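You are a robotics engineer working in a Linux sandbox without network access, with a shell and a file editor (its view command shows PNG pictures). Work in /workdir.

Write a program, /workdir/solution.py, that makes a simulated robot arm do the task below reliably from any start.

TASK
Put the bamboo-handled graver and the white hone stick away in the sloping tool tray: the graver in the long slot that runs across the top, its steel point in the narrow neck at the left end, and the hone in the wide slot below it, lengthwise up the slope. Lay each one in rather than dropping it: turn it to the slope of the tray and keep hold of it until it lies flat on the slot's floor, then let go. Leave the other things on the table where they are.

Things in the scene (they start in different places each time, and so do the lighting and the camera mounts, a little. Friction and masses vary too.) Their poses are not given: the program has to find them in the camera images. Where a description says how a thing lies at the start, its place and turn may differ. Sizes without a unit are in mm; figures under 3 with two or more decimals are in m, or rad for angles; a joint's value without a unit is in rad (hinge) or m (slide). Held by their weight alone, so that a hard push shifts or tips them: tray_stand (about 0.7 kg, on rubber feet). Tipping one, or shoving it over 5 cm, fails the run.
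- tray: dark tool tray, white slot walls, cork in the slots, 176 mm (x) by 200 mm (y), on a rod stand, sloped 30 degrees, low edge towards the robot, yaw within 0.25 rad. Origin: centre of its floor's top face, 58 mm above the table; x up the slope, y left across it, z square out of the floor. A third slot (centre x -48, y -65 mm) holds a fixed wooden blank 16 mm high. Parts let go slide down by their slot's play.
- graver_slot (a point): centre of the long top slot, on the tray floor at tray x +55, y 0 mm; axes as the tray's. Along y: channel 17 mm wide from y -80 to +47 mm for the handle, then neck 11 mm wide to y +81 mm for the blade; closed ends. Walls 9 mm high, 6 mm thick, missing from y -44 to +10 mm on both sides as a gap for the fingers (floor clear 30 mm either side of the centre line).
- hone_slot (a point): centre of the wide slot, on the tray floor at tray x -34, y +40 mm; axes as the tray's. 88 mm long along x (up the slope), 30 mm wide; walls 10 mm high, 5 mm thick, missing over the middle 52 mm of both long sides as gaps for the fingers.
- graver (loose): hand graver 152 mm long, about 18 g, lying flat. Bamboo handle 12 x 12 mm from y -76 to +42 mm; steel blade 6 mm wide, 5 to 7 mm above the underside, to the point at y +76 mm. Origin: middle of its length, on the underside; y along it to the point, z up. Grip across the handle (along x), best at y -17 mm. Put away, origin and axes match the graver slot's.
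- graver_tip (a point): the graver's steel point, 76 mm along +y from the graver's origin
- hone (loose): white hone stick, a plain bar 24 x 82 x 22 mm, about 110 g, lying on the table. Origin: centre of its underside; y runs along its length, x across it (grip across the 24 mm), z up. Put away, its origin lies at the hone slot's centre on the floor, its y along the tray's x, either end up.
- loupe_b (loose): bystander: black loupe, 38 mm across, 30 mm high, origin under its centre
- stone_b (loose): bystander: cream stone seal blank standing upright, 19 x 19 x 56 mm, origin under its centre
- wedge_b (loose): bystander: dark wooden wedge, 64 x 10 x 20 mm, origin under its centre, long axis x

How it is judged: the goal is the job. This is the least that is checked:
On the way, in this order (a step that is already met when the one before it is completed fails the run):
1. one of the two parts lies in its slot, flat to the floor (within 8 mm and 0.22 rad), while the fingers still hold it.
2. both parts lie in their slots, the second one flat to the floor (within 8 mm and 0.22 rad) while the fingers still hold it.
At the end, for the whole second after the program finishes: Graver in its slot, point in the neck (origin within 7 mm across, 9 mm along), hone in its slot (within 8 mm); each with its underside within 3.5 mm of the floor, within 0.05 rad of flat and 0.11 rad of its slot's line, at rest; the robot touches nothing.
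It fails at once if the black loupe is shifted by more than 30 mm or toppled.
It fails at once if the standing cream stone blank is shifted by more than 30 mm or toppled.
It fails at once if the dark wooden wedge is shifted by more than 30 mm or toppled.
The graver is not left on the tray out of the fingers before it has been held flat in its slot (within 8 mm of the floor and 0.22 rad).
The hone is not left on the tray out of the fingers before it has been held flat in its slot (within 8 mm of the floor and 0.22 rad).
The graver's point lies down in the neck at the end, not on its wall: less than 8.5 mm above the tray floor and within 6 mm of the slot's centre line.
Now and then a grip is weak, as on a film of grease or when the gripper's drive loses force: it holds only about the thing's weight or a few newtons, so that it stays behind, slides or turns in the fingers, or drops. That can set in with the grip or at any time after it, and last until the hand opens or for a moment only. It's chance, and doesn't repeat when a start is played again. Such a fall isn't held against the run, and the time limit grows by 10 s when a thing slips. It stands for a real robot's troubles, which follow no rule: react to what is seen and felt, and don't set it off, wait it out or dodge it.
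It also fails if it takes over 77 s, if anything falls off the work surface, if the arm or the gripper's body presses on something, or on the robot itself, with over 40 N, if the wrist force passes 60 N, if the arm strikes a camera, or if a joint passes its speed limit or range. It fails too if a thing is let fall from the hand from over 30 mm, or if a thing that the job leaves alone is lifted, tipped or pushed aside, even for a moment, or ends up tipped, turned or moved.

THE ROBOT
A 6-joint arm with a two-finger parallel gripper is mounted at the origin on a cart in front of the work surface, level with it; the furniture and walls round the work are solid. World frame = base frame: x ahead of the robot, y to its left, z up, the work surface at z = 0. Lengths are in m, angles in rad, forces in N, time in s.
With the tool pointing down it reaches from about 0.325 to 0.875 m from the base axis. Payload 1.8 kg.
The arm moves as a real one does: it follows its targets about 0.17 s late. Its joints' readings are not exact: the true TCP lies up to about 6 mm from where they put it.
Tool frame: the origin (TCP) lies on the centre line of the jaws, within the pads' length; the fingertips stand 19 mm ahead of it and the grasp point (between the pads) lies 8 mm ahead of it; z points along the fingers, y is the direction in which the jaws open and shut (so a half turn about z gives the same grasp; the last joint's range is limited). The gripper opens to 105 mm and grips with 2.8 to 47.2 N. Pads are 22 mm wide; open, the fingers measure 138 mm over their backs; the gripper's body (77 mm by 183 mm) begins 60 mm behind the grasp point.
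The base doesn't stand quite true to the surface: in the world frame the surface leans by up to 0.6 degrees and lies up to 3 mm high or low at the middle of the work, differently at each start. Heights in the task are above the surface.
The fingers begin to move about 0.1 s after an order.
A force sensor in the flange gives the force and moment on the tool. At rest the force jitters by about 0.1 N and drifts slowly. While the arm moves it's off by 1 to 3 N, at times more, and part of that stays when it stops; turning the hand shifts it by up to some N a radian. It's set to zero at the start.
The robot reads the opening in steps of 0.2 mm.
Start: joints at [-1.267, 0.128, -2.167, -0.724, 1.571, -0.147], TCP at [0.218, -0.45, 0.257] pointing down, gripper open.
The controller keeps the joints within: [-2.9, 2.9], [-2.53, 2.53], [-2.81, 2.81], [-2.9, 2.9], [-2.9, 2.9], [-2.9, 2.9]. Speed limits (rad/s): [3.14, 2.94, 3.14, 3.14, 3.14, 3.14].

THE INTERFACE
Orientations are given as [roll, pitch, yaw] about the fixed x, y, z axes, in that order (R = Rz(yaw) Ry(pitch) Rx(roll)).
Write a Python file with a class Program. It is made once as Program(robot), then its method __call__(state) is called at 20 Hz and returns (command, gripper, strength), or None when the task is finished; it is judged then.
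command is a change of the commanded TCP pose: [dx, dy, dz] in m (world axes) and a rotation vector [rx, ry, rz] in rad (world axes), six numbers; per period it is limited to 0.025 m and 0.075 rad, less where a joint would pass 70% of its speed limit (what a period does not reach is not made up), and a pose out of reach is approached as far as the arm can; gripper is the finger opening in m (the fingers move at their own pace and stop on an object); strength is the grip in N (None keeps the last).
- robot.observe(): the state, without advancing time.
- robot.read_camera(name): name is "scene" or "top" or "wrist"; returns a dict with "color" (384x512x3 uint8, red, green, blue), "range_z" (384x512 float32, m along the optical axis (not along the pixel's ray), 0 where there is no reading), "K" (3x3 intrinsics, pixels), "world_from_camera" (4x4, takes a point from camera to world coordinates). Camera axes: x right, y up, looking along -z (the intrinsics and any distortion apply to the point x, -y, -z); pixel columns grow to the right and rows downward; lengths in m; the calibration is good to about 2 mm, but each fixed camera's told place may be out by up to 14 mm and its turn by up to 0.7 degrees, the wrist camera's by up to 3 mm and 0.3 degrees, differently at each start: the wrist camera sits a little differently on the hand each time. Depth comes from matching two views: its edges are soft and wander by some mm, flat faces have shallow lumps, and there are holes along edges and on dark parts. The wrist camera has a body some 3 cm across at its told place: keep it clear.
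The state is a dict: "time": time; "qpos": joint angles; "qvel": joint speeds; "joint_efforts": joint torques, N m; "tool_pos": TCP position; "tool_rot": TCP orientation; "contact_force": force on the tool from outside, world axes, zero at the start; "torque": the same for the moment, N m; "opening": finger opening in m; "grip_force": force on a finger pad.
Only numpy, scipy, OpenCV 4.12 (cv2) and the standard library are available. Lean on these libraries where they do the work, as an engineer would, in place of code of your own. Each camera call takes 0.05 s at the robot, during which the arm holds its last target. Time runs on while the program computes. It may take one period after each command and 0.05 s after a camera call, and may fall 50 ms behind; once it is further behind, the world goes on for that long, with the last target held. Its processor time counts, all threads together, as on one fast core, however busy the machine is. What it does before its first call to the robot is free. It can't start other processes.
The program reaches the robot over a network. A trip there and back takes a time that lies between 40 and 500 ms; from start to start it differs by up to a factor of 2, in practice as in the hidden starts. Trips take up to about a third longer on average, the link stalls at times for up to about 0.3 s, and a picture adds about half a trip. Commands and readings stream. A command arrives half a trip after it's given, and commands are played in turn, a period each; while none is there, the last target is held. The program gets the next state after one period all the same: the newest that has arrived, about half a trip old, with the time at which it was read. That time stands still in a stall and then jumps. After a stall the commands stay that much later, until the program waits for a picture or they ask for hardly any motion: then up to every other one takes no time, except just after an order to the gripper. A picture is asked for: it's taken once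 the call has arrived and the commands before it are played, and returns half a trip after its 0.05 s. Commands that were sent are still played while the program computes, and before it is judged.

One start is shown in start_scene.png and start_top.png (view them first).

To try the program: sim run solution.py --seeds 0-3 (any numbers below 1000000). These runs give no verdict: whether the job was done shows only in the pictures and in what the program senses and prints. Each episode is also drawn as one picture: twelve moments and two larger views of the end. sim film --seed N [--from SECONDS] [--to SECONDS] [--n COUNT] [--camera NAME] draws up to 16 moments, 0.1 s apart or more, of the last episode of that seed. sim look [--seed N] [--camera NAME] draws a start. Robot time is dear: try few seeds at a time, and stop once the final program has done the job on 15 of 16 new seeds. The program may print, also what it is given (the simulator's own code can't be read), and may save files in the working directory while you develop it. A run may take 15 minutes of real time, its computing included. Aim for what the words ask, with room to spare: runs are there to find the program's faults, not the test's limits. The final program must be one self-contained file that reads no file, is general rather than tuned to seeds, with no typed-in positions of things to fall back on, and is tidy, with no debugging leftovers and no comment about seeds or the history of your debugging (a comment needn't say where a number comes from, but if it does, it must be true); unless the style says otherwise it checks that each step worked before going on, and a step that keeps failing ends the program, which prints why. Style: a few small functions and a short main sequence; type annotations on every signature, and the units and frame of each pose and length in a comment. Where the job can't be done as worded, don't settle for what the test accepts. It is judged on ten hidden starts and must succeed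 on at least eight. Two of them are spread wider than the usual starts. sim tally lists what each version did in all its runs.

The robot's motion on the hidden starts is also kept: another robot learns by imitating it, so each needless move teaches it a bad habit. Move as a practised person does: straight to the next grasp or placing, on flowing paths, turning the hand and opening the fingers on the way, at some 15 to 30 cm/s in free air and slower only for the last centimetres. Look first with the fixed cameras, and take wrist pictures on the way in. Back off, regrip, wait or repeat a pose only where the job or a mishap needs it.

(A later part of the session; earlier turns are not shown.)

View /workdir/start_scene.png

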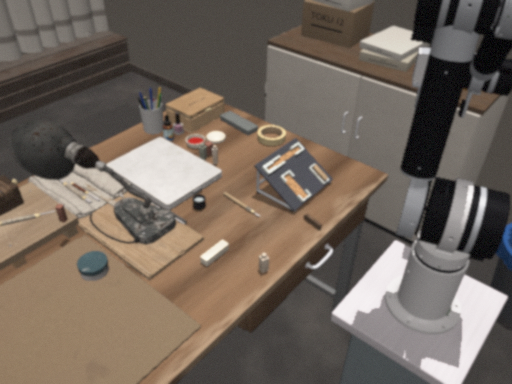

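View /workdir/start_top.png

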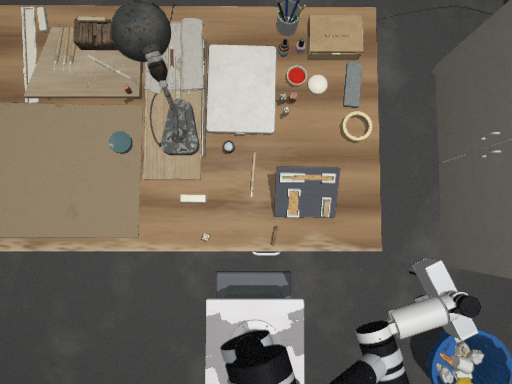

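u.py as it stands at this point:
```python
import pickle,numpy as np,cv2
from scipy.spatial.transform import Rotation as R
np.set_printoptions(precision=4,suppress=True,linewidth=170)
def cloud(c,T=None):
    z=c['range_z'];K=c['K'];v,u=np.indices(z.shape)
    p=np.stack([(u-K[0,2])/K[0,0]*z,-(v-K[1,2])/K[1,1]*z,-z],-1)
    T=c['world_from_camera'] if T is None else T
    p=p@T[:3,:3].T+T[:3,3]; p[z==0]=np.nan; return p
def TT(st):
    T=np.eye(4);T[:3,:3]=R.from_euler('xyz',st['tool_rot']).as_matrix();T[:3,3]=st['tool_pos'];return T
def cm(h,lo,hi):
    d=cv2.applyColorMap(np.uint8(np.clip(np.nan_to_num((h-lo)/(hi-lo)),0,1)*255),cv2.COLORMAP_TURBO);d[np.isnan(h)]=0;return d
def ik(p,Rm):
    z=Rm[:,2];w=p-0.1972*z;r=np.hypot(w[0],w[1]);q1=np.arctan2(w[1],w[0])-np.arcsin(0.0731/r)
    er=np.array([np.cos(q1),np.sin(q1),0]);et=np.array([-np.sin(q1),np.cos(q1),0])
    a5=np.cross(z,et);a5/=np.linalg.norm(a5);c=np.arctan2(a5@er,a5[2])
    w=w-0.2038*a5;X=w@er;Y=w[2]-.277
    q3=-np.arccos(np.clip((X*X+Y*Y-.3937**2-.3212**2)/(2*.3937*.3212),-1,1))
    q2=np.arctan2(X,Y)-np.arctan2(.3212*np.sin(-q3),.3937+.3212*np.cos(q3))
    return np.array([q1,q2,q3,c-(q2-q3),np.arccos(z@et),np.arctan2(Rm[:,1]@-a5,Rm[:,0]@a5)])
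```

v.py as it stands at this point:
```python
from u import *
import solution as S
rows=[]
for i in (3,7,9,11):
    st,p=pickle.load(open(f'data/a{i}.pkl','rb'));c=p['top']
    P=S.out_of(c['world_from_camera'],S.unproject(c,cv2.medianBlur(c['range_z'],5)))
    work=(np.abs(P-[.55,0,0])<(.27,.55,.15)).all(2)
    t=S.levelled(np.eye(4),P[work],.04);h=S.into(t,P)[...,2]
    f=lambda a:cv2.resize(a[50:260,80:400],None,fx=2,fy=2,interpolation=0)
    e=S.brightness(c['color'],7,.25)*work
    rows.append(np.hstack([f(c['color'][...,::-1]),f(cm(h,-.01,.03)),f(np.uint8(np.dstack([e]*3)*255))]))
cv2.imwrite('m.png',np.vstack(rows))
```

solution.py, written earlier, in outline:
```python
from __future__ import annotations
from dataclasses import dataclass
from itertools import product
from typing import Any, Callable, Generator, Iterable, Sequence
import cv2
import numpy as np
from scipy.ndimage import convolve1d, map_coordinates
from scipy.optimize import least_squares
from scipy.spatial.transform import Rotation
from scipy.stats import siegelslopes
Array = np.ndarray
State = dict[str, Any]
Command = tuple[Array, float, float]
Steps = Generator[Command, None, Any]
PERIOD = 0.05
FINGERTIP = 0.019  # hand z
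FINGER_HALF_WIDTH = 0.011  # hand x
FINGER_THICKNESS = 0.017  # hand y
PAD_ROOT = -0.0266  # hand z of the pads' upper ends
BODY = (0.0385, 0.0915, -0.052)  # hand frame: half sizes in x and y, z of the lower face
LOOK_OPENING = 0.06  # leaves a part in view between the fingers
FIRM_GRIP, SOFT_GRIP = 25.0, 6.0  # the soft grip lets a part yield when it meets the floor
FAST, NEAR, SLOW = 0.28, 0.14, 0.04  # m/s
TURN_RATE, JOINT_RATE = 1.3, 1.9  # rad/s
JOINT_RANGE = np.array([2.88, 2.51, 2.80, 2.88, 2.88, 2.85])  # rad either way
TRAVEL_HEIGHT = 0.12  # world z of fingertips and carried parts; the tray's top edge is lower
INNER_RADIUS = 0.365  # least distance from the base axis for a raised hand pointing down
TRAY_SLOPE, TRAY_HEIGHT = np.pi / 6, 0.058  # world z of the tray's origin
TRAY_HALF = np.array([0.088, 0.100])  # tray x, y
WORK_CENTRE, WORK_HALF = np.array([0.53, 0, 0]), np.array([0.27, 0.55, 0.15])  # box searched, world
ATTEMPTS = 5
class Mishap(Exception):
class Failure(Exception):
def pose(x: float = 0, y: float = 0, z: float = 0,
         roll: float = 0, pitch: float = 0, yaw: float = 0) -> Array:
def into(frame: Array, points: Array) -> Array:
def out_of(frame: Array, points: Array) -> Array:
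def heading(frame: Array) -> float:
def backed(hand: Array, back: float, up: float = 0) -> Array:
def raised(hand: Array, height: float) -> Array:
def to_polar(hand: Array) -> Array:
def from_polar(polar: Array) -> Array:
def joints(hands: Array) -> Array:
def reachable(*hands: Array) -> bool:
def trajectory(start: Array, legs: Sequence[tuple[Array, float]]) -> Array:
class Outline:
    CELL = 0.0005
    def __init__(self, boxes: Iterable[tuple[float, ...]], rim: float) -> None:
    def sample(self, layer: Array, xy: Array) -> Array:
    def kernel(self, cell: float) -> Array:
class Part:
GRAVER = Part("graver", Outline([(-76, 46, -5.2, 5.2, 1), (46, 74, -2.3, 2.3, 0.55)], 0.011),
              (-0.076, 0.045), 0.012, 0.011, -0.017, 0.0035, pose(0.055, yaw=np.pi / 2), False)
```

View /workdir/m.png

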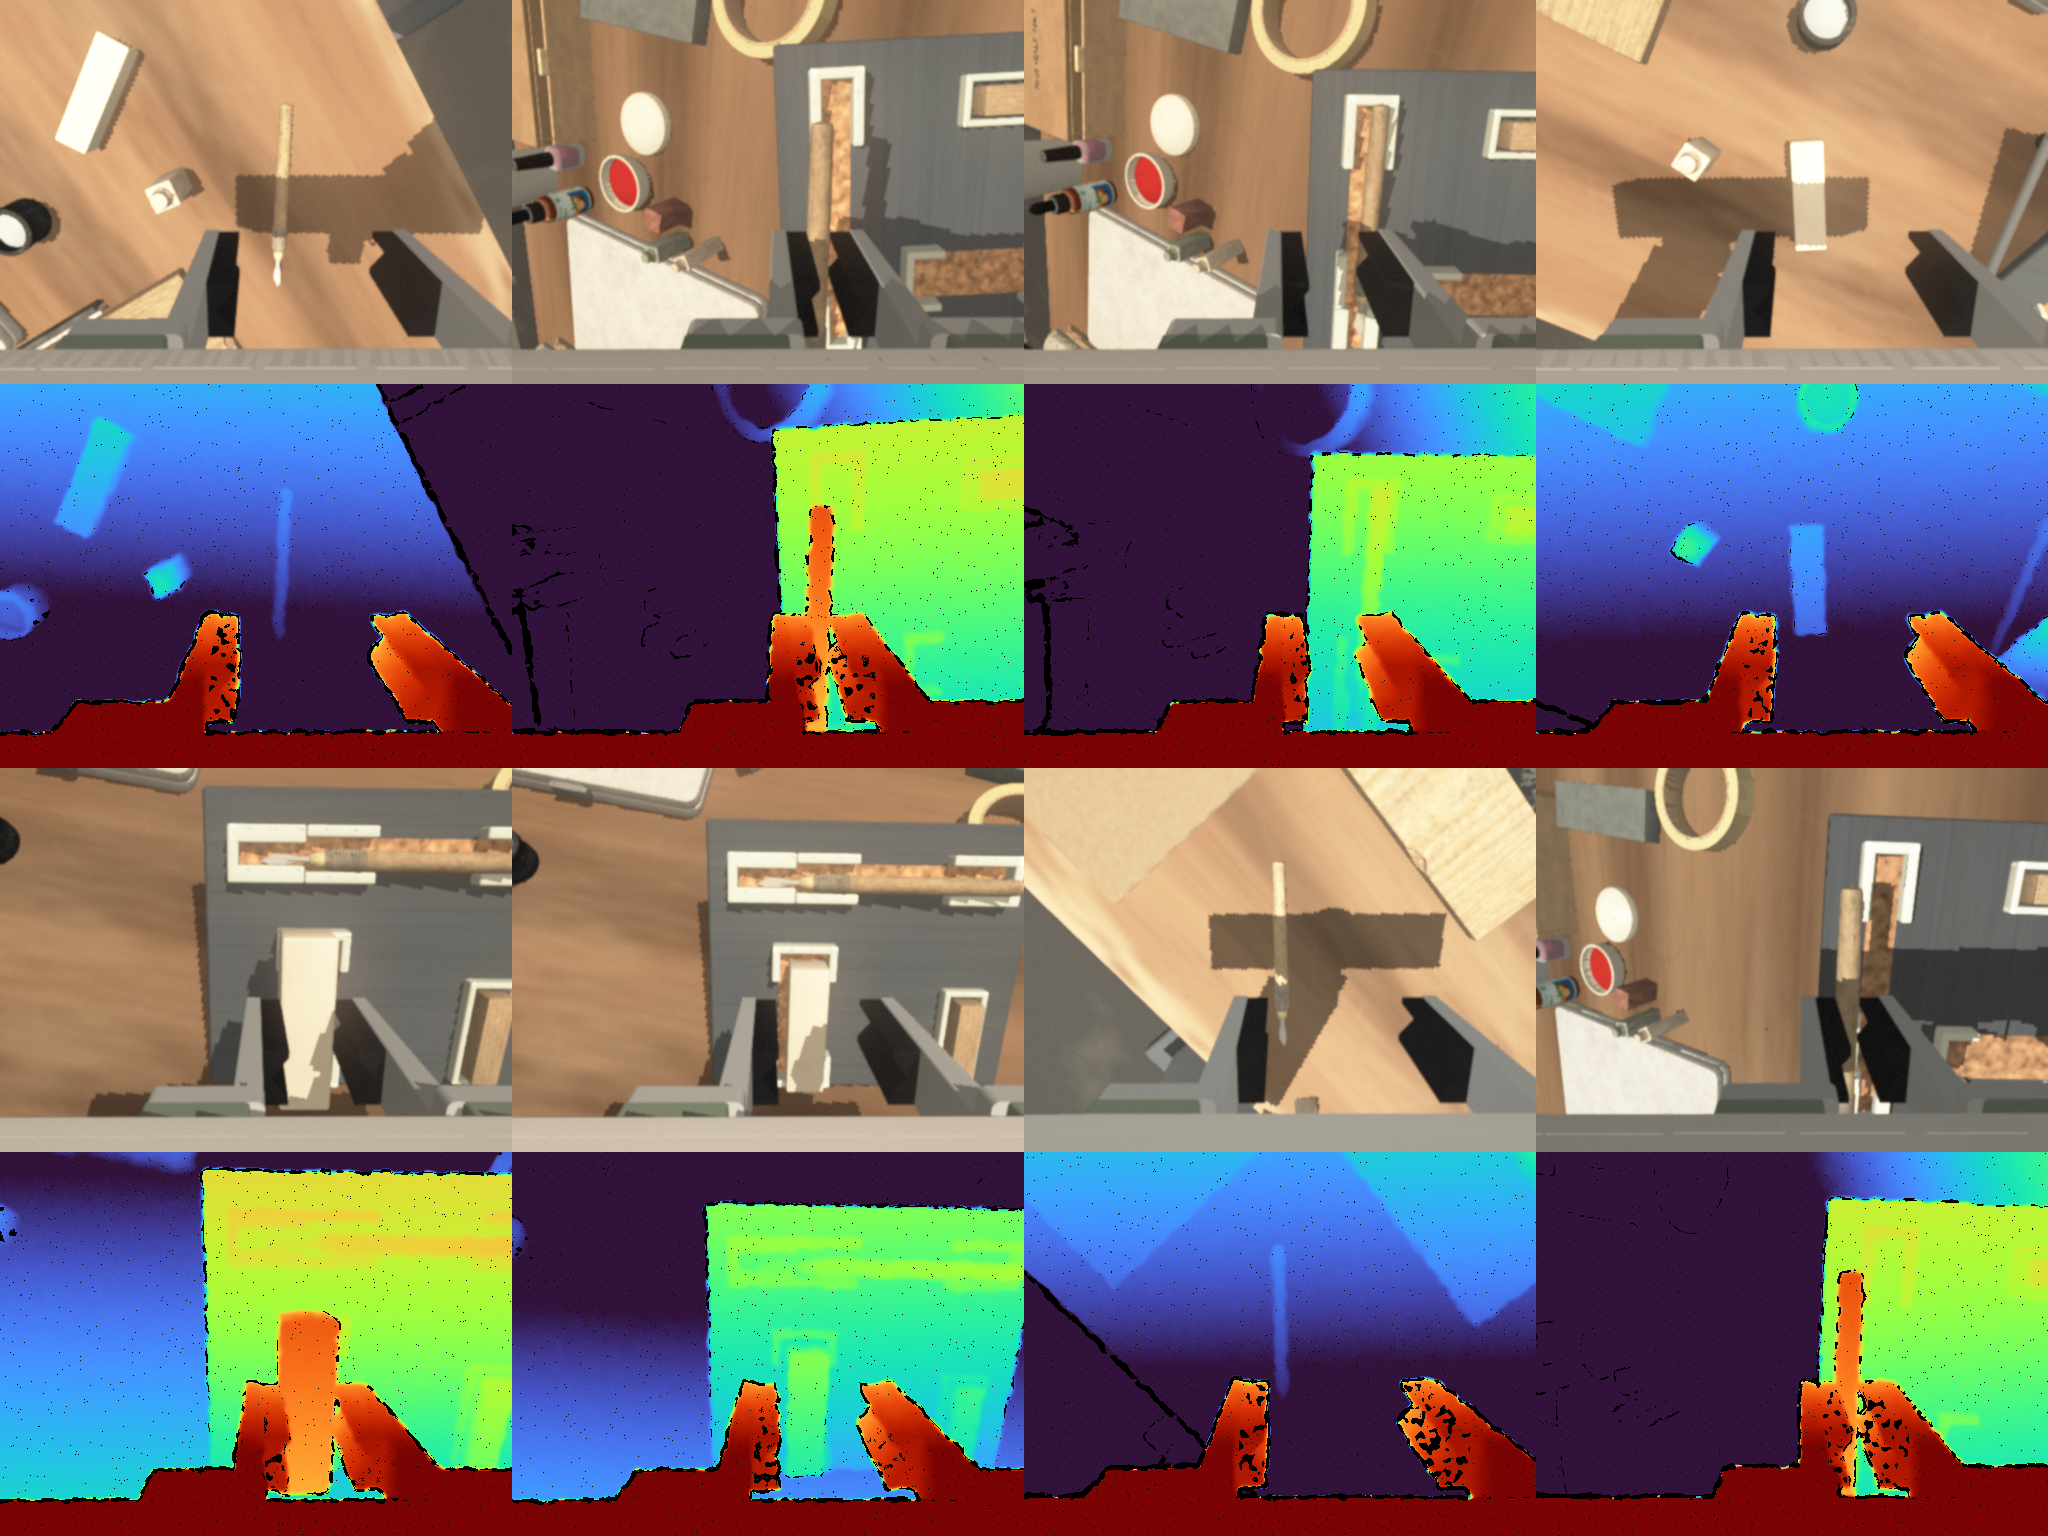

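```bash
cd /workdir; cat > v.py <<'E'
from u import *
import solution as S
d=pickle.load(open('data/r2149167_1719.pkl','rb'));L=d['log']
t=np.array([l[0]['time'] for l in L]);q=np.array([l[0]['qpos'] for l in L]);qc=S.joints(np.array([l[1] for l in L]));tau=np.array([l[0]['joint_efforts'] for l in L]);qd=np.array([l[0]['qvel'] for l in L])
print(np.abs(S.joints(np.array([TT(l[0]) for l in L]))-q).max(0))
W=1900;H=240;im=np.full((H*6,W,3),255,np.uint8)
m=(t>3.3)&(t<10.5)
X=lambda t:(t-3.3)/7.2*W
def pl(j,t,y,c): cv2.polylines(im,[np.int32(np.c_[X(t),H*j+H/2-np.clip(y,-1,1)*H/2])],False,c,1,cv2.LINE_AA)
for j in range(6):
    ref=np.interp(t-.40,t,qc[:,j]);pl(j,t[m],t[m]*0,(200,200,200))
    pl(j,t[m],(ref-q[:,j])[m]/.03,(0,0,255));pl(j,t[m],qd[m,j]/.3,(255,0,0));pl(j,t[m],np.gradient(ref,t)[m]/.3,(255,200,0))
    a=tau[m,j]-tau[m,j].mean();pl(j,t[m],a/abs(a).max(),(0,160,0));cv2.putText(im,'q%d tau %.1f'%(j+1,abs(a).max()),(0,H*j+20),0,.6,(0,0,0))
for k in np.arange(3.5,10.5,.5):cv2.line(im,(int(X(k)),0),(int(X(k)),H*6),(220,220,220));cv2.putText(im,str(k),(int(X(k)),12),0,.5,(0,0,0))
cv2.imwrite('m.png',im)
E
python3 v.py
```

View /workdir/m.png

```text
[0.     0.0002 0.0003 0.0003 0.     0.    ]
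numpy/lib/_function_base_impl.py:1309: RuntimeWarning: divide by zero encountered in divide
  a = -(dx2) / (dx1 * (dx1 + dx2))
numpy/lib/_function_base_impl.py:1310: RuntimeWarning: divide by zero encountered in divide
  b = (dx2 - dx1) / (dx1 * dx2)
numpy/lib/_function_base_impl.py:1311: RuntimeWarning: divide by zero encountered in divide
  c = dx1 / (dx2 * (dx1 + dx2))
numpy/lib/_function_base_impl.py:1317: RuntimeWarning: invalid value encountered in add
  out[tuple(slice1)] = a * f[tuple(slice2)] + b * f[tuple(slice3)] \
```

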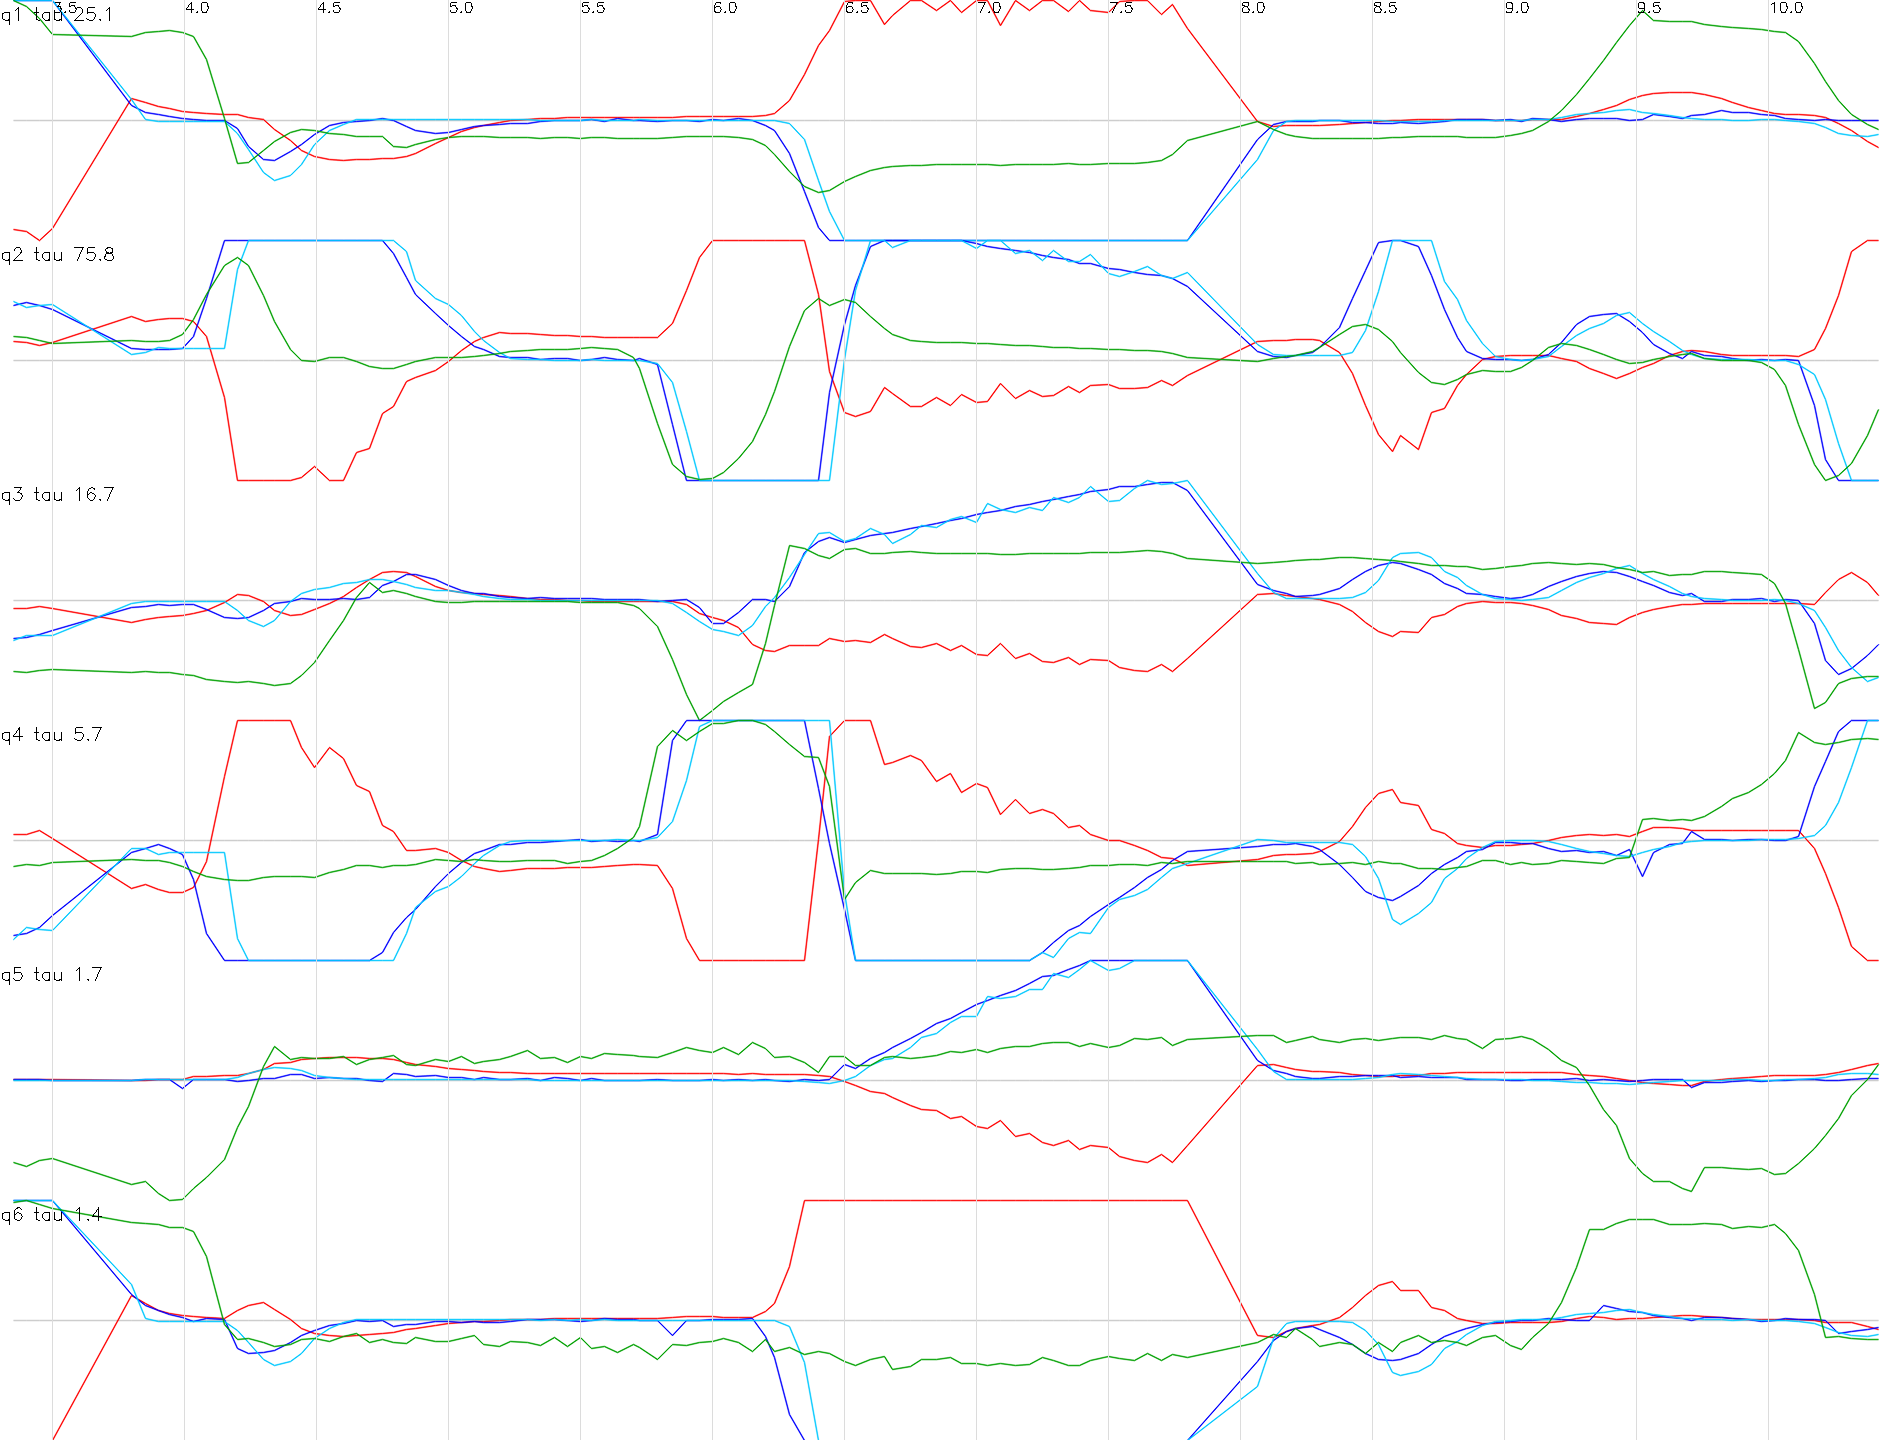

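```bash
cd /workdir; cat > fk.txt <<'E'

def forward(q):
    b=q[1]-q[2];c=b+q[3]
    r=.3937*np.sin(q[1])+.3212*np.sin(b)+.2038*np.sin(c);z=.277+.3937*np.cos(q[1])+.3212*np.cos(b)+.2038*np.cos(c)
    return pose(yaw=q[0])@pose(r,.0731,z,pitch=c)@pose(yaw=np.pi/2-q[4])@pose(pitch=np.pi/2)@pose(z=.1972,yaw=np.pi+q[5])
E
cat > p4.txt <<'E'
import pickle,os
class Program:
    def __init__(s,r): s.r=r;s.a=None;s.g=s.run();s.log=[];s.q=None
    def run(s):
        s.a=a=Arm(s.r);print(np.abs(forward(a.state['qpos'])-a.hand()).max())
        h=pose(.5,-.2,.2,pitch=-np.pi/6)@pose(roll=np.pi)
        yield from a.move((h,.28))
        q=joints(h[None])[0]; assert np.abs(forward(q)-h).max()<1e-6
        for v,n in((.03,16),(-.03,36),(.03,36),(-.1,26),(.1,26),(0,10),(.03,16),(-.01,36)):
            for i in range(n):
                q=q+v*.05;s.q=q;yield a.step(forward(q))
        pickle.dump(s.log,open(f'data/f{os.getpid()}.pkl','wb'))
    def __call__(s,st):
        if s.a:s.a.state=st
        c=next(s.g,None)
        if s.q is not None:s.log.append((st['time'],s.q,st['qpos'],st['joint_efforts']))
        return c
E
cat solution.py fk.txt > tmp.py; python3 -c "
from tmp import *
q=np.array([-.5,.8,-2.2,-1.5,1.9,-1.]);print(joints(forward(q)[None]))"
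```

```text
[[-0.5         0.8        -2.2        -1.5         1.24159265 -1.        ]]
```

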